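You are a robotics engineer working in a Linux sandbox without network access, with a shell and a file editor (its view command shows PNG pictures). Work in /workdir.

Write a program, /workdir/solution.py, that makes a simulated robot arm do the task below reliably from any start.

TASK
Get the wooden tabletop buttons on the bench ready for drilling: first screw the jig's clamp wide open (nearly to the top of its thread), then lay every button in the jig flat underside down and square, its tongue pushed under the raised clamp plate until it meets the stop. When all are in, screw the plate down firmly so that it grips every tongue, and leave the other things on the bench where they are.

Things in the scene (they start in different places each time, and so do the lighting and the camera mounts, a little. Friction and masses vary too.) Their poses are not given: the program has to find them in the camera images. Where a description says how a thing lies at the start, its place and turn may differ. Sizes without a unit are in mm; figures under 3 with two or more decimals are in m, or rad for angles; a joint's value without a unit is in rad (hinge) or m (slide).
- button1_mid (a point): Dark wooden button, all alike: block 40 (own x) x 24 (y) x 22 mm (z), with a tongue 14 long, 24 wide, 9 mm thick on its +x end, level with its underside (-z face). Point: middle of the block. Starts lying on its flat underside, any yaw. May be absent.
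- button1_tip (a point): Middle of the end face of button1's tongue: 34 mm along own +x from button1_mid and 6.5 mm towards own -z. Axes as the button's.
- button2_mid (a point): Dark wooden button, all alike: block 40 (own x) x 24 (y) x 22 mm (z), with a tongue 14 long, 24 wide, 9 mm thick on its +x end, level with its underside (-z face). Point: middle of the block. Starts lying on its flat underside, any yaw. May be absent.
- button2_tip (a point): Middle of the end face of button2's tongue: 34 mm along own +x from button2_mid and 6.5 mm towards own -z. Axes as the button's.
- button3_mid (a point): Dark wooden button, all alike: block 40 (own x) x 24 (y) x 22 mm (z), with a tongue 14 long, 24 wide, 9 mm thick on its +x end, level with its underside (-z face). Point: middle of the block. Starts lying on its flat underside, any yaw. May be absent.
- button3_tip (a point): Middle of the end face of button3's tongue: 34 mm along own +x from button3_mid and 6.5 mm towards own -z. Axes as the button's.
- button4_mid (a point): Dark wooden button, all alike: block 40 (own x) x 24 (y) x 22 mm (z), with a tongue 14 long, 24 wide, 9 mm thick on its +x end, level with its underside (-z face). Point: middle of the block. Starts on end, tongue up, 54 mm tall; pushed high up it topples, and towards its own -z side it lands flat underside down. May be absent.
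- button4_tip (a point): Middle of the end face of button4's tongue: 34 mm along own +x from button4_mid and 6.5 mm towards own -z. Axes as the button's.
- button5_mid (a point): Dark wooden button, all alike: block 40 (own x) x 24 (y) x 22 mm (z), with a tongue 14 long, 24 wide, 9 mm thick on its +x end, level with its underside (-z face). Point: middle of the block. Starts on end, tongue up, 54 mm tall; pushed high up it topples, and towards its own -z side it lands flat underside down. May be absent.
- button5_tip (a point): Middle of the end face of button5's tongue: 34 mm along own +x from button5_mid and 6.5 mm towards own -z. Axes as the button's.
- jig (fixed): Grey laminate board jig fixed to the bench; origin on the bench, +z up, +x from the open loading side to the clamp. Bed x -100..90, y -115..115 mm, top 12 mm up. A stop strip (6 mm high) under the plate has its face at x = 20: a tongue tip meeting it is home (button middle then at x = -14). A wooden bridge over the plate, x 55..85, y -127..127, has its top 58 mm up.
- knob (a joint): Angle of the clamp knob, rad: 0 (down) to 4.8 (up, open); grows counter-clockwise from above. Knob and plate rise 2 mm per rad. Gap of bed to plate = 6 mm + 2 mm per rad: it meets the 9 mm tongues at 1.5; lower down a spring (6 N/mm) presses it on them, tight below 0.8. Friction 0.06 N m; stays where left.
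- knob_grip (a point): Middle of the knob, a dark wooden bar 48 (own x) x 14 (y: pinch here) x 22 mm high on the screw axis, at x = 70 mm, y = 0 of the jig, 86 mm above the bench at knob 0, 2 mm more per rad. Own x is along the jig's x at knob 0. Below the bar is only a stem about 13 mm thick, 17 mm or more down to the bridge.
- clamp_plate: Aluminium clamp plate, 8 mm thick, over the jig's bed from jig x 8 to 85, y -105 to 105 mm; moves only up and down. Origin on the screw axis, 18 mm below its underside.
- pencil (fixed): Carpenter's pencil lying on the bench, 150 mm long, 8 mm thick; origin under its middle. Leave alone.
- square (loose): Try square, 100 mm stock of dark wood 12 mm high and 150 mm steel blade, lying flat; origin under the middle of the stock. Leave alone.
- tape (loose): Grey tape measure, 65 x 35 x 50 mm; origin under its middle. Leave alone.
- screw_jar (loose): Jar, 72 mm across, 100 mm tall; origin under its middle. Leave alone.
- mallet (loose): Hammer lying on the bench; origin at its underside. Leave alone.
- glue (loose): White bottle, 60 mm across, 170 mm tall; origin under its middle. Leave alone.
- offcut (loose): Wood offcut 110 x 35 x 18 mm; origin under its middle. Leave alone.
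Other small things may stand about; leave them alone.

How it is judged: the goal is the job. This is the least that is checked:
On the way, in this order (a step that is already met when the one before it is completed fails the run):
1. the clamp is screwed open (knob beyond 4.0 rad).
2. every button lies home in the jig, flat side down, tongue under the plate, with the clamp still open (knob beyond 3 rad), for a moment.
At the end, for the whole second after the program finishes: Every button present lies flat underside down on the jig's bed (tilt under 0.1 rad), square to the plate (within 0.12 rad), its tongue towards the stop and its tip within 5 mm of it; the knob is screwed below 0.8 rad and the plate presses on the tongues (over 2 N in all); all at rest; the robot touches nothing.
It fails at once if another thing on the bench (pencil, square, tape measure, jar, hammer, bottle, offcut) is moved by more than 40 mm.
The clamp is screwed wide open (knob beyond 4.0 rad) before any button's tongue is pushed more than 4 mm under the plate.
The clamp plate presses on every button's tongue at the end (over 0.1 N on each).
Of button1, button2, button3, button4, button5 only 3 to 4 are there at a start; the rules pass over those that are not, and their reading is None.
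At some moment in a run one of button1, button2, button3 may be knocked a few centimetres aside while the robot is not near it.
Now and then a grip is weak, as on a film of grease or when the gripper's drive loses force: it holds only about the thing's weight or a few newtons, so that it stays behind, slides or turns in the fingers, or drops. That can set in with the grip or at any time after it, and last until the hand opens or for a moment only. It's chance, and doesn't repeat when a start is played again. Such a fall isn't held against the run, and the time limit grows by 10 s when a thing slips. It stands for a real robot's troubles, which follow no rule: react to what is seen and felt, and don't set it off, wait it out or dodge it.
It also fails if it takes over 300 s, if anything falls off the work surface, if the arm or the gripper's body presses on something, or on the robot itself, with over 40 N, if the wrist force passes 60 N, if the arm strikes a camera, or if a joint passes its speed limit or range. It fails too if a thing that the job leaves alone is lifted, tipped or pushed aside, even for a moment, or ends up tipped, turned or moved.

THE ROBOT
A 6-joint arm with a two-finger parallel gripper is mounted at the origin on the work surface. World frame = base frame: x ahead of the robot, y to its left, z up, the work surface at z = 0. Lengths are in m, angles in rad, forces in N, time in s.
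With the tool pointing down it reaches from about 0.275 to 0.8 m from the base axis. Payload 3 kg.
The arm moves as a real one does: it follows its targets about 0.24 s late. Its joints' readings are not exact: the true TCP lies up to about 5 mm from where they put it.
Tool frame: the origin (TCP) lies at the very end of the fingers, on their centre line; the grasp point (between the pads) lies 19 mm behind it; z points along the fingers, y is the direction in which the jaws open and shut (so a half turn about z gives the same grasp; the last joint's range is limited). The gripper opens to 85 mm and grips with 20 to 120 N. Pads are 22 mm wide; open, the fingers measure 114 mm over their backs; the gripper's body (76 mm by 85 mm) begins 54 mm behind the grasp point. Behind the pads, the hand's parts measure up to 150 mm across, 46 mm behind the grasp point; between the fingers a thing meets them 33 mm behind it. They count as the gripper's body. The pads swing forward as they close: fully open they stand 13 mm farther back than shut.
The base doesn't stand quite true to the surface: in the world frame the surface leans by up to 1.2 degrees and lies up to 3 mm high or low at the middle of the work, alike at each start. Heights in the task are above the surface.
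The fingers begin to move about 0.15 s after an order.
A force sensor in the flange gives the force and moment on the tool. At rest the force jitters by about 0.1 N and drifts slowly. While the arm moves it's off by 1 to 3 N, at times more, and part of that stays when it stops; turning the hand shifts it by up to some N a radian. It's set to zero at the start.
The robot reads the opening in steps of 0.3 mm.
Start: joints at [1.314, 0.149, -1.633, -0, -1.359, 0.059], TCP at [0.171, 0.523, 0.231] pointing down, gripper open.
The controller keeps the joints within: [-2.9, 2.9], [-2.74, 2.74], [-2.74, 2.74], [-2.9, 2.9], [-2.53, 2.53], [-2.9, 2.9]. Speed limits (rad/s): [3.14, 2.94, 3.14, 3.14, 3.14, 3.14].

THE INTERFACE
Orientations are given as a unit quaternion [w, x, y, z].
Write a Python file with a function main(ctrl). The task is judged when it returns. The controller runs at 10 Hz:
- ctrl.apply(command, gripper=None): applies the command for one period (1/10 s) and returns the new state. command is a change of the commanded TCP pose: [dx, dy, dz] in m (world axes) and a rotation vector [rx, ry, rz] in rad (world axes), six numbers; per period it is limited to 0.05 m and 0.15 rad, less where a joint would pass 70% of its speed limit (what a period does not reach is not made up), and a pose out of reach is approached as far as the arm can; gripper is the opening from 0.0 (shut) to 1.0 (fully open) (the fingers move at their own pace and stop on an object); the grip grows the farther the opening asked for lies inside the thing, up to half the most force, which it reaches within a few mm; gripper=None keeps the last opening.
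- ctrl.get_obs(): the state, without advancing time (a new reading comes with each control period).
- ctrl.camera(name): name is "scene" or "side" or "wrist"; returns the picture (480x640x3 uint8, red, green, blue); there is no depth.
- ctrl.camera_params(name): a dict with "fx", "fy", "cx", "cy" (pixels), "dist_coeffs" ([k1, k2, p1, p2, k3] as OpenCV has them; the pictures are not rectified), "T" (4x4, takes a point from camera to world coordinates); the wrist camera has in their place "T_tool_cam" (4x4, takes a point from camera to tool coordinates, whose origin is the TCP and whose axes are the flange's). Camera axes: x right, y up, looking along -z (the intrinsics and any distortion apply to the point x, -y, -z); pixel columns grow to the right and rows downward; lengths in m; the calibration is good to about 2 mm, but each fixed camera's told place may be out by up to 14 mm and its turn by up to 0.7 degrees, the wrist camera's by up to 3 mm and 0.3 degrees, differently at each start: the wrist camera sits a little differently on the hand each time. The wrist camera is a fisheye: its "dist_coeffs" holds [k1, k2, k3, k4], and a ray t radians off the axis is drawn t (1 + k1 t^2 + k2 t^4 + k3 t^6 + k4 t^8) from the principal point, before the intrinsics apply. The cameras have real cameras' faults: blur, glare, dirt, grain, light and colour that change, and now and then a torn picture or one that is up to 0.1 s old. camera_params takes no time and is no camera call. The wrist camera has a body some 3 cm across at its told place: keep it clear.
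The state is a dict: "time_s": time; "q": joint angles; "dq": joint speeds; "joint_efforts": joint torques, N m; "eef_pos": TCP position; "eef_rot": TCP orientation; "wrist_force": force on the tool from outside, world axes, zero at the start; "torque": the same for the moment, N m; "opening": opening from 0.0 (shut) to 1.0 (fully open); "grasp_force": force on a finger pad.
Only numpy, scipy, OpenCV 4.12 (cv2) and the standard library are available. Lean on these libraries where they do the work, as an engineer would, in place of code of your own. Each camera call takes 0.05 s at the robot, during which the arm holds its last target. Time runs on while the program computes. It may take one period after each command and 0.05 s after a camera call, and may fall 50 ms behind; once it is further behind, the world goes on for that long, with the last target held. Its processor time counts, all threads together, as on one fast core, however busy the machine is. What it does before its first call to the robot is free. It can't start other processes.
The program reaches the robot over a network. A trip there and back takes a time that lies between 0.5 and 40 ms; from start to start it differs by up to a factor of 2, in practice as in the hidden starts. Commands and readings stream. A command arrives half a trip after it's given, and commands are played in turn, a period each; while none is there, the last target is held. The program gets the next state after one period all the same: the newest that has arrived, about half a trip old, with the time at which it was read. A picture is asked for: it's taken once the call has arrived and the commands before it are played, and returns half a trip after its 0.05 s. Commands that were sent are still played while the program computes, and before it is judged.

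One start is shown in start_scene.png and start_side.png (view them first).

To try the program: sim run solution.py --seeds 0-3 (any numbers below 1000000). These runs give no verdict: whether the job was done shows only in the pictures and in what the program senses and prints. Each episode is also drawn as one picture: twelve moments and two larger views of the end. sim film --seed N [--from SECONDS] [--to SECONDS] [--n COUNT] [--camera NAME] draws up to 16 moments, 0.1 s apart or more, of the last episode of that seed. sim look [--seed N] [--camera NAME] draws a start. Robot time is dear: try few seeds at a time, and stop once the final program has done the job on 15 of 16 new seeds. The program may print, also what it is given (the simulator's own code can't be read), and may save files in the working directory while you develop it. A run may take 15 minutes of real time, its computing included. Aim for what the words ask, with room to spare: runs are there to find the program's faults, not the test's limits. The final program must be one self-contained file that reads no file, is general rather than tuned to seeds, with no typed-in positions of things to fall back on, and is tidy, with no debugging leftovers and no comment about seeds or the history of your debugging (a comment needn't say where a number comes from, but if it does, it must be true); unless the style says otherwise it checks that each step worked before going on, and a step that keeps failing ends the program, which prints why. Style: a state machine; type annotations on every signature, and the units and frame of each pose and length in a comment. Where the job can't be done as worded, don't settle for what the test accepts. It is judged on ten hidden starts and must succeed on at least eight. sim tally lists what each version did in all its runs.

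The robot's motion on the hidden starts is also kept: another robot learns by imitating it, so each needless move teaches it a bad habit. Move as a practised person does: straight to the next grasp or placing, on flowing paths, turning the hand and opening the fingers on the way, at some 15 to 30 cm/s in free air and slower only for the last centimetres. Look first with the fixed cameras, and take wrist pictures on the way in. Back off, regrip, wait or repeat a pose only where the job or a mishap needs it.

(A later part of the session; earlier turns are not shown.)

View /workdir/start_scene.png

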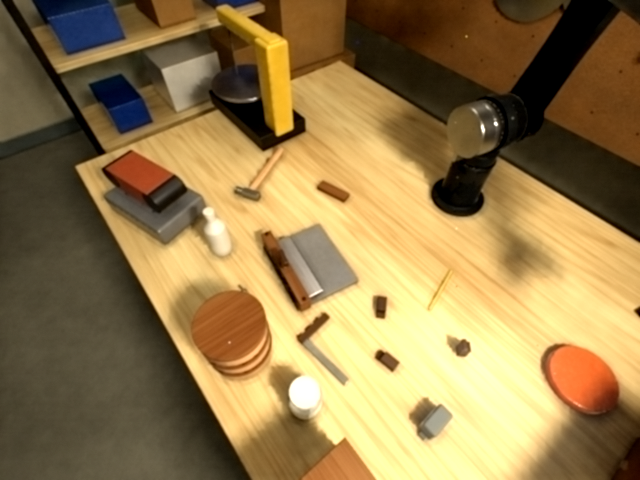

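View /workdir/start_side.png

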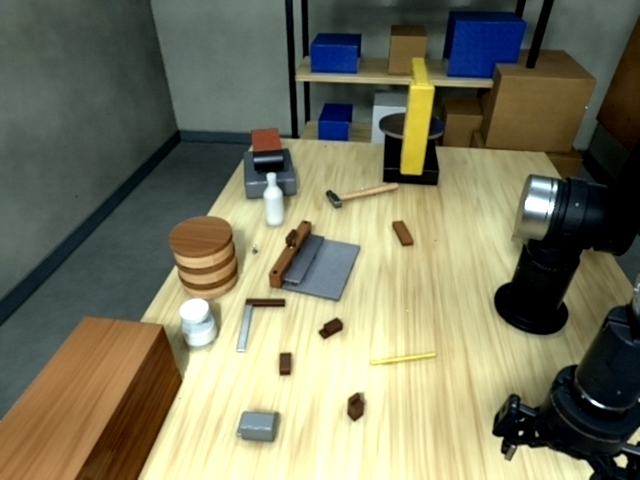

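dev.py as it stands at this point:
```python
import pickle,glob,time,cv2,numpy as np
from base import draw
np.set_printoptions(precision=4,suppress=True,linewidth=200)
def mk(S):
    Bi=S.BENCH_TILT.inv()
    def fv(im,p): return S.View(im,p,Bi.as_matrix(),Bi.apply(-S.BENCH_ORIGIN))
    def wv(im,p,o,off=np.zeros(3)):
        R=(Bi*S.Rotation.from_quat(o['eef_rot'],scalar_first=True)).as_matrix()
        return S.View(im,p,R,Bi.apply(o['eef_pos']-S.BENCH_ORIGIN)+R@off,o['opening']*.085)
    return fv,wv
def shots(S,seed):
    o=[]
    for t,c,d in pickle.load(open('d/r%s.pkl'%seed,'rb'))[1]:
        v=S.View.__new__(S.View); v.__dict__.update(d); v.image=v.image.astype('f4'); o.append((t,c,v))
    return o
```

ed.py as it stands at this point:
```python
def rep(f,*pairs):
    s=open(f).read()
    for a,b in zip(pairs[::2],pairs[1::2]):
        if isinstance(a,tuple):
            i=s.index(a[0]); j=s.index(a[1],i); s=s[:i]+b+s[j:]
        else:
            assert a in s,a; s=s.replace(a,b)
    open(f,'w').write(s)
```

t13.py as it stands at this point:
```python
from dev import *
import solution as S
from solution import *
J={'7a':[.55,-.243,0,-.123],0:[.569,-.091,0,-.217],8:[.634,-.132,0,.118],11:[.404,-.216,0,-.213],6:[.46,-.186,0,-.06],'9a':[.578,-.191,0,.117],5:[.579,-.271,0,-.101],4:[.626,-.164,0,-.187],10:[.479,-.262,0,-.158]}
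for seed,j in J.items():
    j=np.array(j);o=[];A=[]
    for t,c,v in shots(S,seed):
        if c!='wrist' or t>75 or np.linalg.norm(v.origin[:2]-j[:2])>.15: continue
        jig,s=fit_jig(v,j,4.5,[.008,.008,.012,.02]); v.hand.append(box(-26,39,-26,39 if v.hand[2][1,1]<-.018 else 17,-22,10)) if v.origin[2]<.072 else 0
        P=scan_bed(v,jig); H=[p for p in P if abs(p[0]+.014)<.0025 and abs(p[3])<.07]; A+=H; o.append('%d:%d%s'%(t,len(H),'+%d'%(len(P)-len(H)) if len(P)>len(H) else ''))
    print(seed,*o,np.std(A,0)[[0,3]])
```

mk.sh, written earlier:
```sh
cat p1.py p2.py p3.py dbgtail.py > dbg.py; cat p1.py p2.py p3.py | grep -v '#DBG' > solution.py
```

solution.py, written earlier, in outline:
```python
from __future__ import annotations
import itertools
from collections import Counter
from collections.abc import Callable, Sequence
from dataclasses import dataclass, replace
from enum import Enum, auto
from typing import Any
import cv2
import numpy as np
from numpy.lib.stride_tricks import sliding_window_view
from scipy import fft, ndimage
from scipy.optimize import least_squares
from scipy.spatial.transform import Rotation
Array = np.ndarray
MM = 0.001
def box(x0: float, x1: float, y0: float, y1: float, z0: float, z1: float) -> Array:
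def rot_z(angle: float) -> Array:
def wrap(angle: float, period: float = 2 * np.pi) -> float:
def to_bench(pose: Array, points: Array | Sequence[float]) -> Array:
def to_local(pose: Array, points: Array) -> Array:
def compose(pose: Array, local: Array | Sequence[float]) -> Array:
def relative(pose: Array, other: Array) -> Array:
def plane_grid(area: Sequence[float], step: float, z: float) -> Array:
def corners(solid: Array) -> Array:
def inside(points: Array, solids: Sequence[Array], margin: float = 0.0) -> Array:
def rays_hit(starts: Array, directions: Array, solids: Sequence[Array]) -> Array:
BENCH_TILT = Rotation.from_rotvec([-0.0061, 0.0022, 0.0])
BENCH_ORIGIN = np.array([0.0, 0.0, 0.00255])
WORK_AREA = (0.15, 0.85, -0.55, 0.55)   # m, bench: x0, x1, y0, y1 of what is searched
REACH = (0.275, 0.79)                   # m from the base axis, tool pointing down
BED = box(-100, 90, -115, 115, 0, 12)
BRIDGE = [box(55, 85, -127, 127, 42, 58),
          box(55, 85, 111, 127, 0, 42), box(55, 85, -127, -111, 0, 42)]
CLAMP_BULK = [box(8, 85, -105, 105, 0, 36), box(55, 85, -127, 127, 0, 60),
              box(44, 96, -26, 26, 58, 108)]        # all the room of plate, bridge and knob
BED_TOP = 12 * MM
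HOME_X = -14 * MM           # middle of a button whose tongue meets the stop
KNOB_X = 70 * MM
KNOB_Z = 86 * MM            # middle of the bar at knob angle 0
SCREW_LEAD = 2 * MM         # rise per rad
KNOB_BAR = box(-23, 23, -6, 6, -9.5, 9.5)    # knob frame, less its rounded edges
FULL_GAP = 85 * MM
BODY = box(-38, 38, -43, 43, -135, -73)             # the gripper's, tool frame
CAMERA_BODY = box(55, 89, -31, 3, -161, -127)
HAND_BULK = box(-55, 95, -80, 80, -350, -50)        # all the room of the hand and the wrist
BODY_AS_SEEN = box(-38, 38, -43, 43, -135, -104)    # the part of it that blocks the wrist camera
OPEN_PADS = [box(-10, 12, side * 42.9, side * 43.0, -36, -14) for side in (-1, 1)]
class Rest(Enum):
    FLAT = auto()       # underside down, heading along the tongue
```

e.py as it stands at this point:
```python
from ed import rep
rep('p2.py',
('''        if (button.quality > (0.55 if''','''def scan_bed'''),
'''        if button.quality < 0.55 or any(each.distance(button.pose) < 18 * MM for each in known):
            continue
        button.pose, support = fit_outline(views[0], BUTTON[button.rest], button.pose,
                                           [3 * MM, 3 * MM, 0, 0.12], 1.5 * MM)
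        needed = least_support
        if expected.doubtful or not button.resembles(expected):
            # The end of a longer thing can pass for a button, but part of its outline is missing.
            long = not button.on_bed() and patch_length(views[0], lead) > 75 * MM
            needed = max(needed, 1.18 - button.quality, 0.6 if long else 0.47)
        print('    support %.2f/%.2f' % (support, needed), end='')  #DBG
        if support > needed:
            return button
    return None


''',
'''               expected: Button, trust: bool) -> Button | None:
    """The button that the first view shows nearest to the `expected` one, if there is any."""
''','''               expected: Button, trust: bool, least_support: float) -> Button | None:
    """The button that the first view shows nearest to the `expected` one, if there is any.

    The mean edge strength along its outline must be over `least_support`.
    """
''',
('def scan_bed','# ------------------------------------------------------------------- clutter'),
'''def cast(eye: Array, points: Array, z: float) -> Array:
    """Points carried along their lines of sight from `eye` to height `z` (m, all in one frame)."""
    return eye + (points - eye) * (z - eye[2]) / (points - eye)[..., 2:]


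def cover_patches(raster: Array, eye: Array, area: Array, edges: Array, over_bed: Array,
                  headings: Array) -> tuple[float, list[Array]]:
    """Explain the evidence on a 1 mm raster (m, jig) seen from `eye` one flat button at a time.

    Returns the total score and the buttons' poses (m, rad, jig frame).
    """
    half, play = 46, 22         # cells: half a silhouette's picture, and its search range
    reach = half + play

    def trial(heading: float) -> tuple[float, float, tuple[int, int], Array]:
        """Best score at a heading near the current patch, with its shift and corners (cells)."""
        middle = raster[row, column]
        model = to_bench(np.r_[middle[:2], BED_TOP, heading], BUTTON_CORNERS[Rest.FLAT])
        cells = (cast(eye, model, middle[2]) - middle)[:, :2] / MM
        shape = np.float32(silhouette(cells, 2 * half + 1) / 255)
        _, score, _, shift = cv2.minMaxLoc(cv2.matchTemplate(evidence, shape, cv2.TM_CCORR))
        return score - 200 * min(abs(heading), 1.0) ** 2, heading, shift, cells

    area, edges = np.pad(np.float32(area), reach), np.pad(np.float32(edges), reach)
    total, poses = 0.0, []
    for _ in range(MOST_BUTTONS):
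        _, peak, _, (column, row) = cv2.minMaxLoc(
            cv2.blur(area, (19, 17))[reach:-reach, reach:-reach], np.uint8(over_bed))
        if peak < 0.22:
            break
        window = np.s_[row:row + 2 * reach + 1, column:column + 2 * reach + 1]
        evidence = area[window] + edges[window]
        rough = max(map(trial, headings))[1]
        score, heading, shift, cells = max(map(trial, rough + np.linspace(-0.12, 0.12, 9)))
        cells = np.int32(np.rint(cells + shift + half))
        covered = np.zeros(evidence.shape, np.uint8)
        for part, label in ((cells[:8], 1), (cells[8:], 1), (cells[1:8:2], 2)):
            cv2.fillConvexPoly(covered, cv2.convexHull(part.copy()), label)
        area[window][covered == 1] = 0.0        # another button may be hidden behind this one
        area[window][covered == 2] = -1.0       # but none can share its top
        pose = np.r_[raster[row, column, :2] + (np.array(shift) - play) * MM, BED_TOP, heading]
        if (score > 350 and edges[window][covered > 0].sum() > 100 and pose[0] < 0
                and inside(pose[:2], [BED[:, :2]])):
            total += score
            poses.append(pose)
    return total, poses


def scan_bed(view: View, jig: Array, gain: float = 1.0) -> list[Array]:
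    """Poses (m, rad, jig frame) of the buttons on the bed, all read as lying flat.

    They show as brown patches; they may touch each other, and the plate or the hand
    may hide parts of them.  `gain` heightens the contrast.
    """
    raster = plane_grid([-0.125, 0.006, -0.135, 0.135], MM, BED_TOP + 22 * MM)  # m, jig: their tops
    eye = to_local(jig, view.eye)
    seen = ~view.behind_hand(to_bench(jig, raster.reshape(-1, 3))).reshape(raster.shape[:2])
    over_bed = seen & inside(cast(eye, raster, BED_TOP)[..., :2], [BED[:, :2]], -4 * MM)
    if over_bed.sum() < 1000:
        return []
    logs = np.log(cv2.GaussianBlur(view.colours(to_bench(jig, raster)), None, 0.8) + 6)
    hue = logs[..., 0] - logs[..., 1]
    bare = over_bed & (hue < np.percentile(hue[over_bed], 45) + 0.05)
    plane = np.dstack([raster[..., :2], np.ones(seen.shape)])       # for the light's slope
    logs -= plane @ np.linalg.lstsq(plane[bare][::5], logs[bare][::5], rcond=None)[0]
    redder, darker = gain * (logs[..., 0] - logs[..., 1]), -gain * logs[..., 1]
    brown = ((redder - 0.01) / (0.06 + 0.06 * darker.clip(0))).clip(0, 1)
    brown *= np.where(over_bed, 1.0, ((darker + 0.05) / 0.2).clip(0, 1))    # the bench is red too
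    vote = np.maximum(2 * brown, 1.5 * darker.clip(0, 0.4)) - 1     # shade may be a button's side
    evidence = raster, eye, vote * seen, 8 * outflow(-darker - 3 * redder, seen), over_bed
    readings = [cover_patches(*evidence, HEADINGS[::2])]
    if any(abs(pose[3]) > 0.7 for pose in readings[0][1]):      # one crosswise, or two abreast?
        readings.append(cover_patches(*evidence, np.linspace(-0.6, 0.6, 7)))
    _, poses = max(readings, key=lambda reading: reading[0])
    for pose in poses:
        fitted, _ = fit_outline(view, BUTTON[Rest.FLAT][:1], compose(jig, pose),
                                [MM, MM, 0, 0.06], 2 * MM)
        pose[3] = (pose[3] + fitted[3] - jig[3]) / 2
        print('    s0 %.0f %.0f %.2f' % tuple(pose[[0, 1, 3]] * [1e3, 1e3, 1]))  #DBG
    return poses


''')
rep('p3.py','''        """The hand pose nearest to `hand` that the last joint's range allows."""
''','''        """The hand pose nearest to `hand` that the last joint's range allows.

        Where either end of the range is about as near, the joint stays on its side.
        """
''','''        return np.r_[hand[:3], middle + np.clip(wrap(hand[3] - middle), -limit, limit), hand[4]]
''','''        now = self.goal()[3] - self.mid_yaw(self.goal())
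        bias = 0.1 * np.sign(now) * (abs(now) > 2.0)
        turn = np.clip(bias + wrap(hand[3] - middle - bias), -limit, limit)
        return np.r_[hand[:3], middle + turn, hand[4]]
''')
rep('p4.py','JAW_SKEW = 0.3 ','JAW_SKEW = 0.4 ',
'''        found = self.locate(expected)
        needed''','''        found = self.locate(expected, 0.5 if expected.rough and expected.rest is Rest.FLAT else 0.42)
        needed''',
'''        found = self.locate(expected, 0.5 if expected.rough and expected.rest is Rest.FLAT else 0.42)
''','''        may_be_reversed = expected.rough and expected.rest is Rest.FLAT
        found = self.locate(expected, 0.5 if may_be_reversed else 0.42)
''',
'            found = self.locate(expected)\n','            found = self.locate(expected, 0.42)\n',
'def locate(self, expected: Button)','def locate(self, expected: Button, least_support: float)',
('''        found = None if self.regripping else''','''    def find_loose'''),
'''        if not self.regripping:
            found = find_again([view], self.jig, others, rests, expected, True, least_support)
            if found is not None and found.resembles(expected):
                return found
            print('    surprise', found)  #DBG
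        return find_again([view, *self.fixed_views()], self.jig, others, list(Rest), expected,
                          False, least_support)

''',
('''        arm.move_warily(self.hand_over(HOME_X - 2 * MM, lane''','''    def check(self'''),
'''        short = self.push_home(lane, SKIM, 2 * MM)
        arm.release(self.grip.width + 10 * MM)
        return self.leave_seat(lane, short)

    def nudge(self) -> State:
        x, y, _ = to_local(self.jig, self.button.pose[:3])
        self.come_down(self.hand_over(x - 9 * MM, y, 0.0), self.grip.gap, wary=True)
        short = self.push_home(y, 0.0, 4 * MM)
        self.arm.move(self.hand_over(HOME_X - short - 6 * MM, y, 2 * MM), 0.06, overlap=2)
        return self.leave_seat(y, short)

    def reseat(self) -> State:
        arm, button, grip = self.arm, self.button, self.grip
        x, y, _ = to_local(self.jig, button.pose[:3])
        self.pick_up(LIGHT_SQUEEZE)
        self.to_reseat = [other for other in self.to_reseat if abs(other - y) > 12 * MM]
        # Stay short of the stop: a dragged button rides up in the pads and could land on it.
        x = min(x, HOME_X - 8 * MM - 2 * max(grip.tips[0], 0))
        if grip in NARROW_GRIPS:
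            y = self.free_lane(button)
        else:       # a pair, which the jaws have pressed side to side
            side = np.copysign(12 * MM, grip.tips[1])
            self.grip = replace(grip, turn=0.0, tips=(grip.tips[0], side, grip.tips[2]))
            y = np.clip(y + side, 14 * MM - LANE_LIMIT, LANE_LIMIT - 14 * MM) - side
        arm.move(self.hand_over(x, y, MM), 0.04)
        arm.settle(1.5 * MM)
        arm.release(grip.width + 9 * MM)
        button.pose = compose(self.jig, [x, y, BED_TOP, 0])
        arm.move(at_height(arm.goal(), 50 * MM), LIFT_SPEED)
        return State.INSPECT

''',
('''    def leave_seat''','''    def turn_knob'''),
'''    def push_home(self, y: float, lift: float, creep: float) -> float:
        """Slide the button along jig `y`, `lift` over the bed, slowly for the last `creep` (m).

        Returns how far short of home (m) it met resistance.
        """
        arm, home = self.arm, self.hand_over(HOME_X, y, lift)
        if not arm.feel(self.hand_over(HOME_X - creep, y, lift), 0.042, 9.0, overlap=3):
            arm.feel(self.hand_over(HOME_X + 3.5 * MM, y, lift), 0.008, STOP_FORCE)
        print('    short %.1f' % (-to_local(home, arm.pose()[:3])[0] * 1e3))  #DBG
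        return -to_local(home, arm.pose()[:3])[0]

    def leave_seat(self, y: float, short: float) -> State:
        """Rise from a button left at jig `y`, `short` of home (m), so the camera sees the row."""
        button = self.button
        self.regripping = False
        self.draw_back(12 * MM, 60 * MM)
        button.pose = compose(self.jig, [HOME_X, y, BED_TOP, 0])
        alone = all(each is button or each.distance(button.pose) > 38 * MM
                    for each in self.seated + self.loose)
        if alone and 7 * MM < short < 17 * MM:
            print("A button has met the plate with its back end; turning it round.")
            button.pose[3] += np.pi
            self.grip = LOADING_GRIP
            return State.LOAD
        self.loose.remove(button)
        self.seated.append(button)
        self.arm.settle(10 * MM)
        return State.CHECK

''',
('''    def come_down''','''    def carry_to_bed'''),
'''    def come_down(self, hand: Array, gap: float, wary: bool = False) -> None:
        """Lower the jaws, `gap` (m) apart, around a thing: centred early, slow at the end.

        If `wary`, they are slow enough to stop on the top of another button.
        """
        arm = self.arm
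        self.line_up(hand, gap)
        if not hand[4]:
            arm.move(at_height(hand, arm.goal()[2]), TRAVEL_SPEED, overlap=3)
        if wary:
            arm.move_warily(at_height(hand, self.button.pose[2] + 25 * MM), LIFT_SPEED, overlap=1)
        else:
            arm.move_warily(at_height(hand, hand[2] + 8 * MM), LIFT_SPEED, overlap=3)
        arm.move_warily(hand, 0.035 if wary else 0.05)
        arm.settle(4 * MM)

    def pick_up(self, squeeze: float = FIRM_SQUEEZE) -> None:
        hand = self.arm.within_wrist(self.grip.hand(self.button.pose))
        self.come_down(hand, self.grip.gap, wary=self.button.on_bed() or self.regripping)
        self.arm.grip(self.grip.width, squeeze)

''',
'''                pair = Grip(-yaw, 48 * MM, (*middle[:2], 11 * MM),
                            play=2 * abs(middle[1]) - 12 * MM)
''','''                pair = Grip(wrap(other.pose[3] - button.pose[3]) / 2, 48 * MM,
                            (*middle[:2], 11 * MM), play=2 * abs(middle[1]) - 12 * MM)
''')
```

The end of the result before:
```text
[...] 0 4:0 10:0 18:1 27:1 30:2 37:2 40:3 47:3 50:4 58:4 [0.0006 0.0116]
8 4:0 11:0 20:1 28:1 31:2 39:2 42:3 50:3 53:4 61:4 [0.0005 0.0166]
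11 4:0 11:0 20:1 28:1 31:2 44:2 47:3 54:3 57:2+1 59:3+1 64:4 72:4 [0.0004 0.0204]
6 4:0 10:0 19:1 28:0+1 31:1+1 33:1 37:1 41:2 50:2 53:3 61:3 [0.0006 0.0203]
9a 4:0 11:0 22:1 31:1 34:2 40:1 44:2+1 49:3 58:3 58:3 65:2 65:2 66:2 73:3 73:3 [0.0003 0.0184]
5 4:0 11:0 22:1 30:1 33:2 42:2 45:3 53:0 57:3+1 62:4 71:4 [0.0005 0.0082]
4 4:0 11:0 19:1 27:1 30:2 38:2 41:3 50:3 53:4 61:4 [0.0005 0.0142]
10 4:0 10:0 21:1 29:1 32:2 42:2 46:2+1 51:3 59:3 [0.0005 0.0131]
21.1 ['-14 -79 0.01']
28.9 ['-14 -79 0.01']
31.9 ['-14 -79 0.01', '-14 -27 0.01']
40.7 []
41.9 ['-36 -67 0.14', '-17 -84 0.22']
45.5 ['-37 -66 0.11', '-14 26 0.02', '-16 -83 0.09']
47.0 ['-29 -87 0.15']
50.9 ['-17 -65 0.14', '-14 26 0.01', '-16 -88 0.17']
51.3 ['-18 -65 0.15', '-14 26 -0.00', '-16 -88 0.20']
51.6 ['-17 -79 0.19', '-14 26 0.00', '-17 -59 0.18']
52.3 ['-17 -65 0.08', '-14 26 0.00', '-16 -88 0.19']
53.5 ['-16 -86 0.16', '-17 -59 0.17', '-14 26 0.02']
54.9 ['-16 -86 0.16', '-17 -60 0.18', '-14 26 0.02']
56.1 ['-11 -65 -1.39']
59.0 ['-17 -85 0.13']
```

```bash
cd /workdir && cat > t21.py <<'E'
from dev import *
import solution as S
from solution import *
cp=S.cover_patches; G={}
def f(r,e,a,ed,*k): G.update(r=r,e=e,a=a,ed=ed); return cp(r,e,a,ed,*k)
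S.cover_patches=f
j=np.array([.595,-.182,0,.208]);o=[]
for t,c,v in shots(S,'329a'):
    if c!='wrist' or t<40 or 51<t<51.5 or 52<t<54: continue
    jig,s=fit_jig(v,j,4.5,[.008,.008,.012,.02]); v.hand.append(box(-26,39,-26,17,-22,10)) if t<43 else 0
    col=[]
    for g in (1,2.2):
        t0=time.time();P=scan_bed(v,jig,g); im=v.colours(to_bench(jig,G['r'])).astype('u1'); print('%.1f'%t,g,['%.0f %.0f %.2f'%(p[0]*1e3,p[1]*1e3,p[3]) for p in P],round(time.time()-t0,2))
        for p in P: cv2.polylines(im,[cv2.convexHull(np.int32((to_bench(p,BUTTON_CORNERS[Rest.FLAT][1:8:2])-G['r'][0,0])[:,:2]*1e3))],True,(0,255,0))
        col+=[im,np.dstack([(G['a']*100+128).clip(0,255).astype('u1')]*3)]
    o.append(np.vstack(col))
cv2.imwrite('pics/a.png',cv2.resize(np.hstack(o),None,fx=1.3,fy=1.3)[...,::-1])
E
python3 t21.py
```

View /workdir/pics/a.png

```text
40.7 1 [] 0.08
40.7 2.2 ['-38 -61 0.20', '-41 2 -0.01'] 0.14
41.9 1 ['-36 -67 0.14', '-17 -84 0.22'] 0.14
41.9 2.2 ['-36 -67 0.14', '-17 -84 0.21'] 0.18
45.5 1 ['-37 -66 0.11', '-14 26 0.02', '-16 -83 0.09'] 0.26
45.5 2.2 ['-36 -66 0.11', '-16 -83 0.10', '-15 26 0.03'] 0.19
47.0 1 ['-33 -74 -0.55'] 0.13
47.0 2.2 ['-36 -67 -0.03', '-30 -91 0.18', '-14 26 0.01'] 0.24
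50.9 1 ['-17 -65 0.14', '-14 26 0.01', '-16 -88 0.17'] 0.26
50.9 2.2 ['-17 -79 0.19', '-14 26 0.01', '-17 -59 0.18'] 0.26
51.6 1 ['-17 -79 0.19', '-14 26 0.00', '-17 -59 0.18'] 0.26
51.6 2.2 ['-17 -79 0.19', '-14 26 0.00', '-17 -59 0.18'] 0.25
54.9 1 ['-16 -86 0.16', '-17 -60 0.18', '-14 26 0.02'] 0.25
54.9 2.2 ['-17 -87 0.18', '-17 -59 0.18', '-15 26 0.02'] 0.25
56.1 1 ['-16 -83 0.18', '-16 -59 0.16'] 0.13
56.1 2.2 ['-17 -83 0.18', '-17 -59 0.16', '-14 26 -0.01'] 0.31
59.0 1 ['-17 -85 0.13', '-16 -60 0.14'] 0.18
59.0 2.2 ['-18 -85 0.13', '-17 -60 0.14', '-14 26 0.01'] 0.31
```

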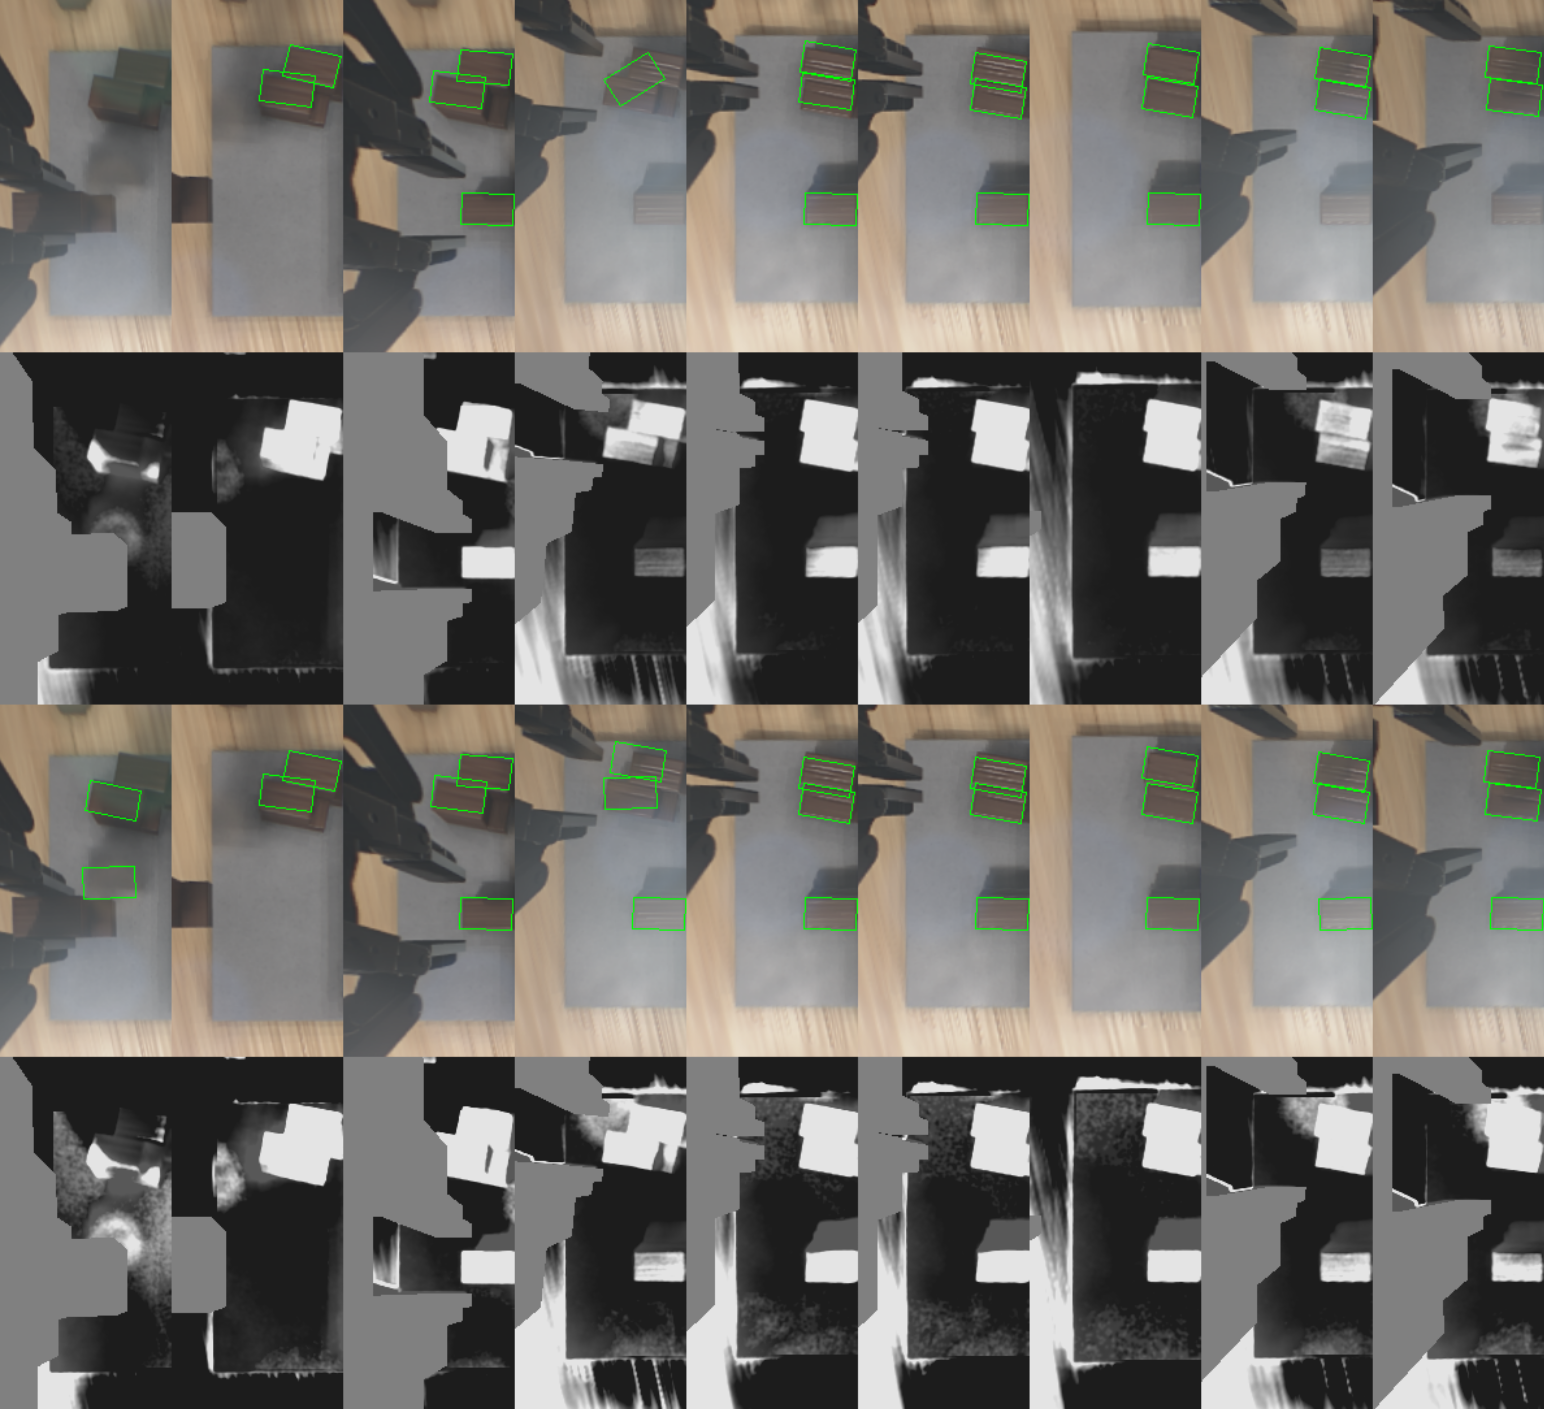

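```bash
cd /workdir && cat > e.py <<'E'
from ed import rep
rep('p2.py','''    evidence = raster, eye, vote * seen, 8 * outflow(-darker - 3 * redder, seen), over_bed
''','''    grain = ndimage.binary_erosion(cv2.blur(brown, (5, 5)) > 0.55, iterations=3)
    evidence = raster, eye, vote * seen, 8 * outflow(-darker - 3 * redder, seen & ~grain), over_bed
''')
E
python3 e.py; sh mk.sh; python3 t13.py; python3 t21.py
```

```text
7a 4:0 11:0 24:0+1 25:0+1 28:0 36:0+1 37:0+1 38:0 45:0 52:0+1 57:1 67:1 70:2 [0.0004 0.0072]
0 4:0 10:0 18:1 27:1 30:2 37:2 40:3 47:3 50:4 58:4 [0.0006 0.0116]
8 4:0 11:0 20:1 28:1 31:2 39:2 42:3 50:3 53:4 61:4 [0.0005 0.0166]
11 4:0 11:0 20:1 28:1 31:2 44:2 47:3 54:3 57:2+1 59:3+1 64:4 72:4 [0.0004 0.0204]
6 4:0 10:0 19:1 28:0+1 31:1+1 33:1 37:1 41:2 50:2 53:3 61:3 [0.0006 0.0203]
9a 4:0 11:0 22:1 31:1 34:2 40:1 44:2+1 49:3 58:3 58:3 65:2 65:2 66:2 73:3 73:3 [0.0003 0.0184]
5 4:0 11:0 22:1 30:1 33:2 42:2 45:3 53:0 57:3+1 62:4 71:4 [0.0005 0.0082]
4 4:0 11:0 19:1 27:1 30:2 38:2 41:3 50:3 53:4 61:4 [0.0005 0.0142]
10 4:0 10:0 21:1 29:1 32:2 42:2 46:2+1 51:3 59:3 [0.0005 0.0131]
40.7 1 [] 0.06
40.7 2.2 ['-38 -61 0.20', '-41 1 -0.01'] 0.11
41.9 1 ['-36 -65 0.17', '-16 -84 0.23'] 0.11
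41.9 2.2 ['-36 -66 0.18', '-16 -84 0.23'] 0.14
45.5 1 ['-37 -65 0.13', '-16 -83 0.11', '-14 26 0.02'] 0.2
45.5 2.2 ['-37 -65 0.15', '-17 -84 0.11', '-15 26 0.03'] 0.19
47.0 1 ['-17 -84 0.18', '-37 -63 0.18'] 0.11
47.0 2.2 ['-37 -66 0.15', '-31 -88 0.14', '-14 26 0.01'] 0.18
50.9 1 ['-16 -84 0.19', '-17 -59 0.17', '-14 26 0.01'] 0.15
50.9 2.2 ['-17 -84 0.19', '-17 -59 0.18', '-14 26 0.01'] 0.18
51.6 1 ['-16 -84 0.19', '-17 -59 0.17', '-14 26 0.00'] 0.15
51.6 2.2 ['-17 -84 0.21', '-17 -59 0.18', '-14 26 0.00'] 0.2
54.9 1 ['-16 -84 0.18', '-16 -59 0.18', '-14 26 0.02'] 0.21
54.9 2.2 ['-17 -84 0.18', '-17 -59 0.18', '-15 26 0.02'] 0.22
56.1 1 ['-16 -84 0.18', '-16 -59 0.16'] 0.16
56.1 2.2 ['-19 -78 -0.32', '-16 -59 0.16', '-14 26 -0.01', '-42 -102 -0.06'] 0.38
59.0 1 ['-17 -85 0.13', '-16 -60 0.14'] 0.27
59.0 2.2 ['-18 -69 -0.15', '-29 -98 -0.23', '-14 26 0.01'] 0.35
```

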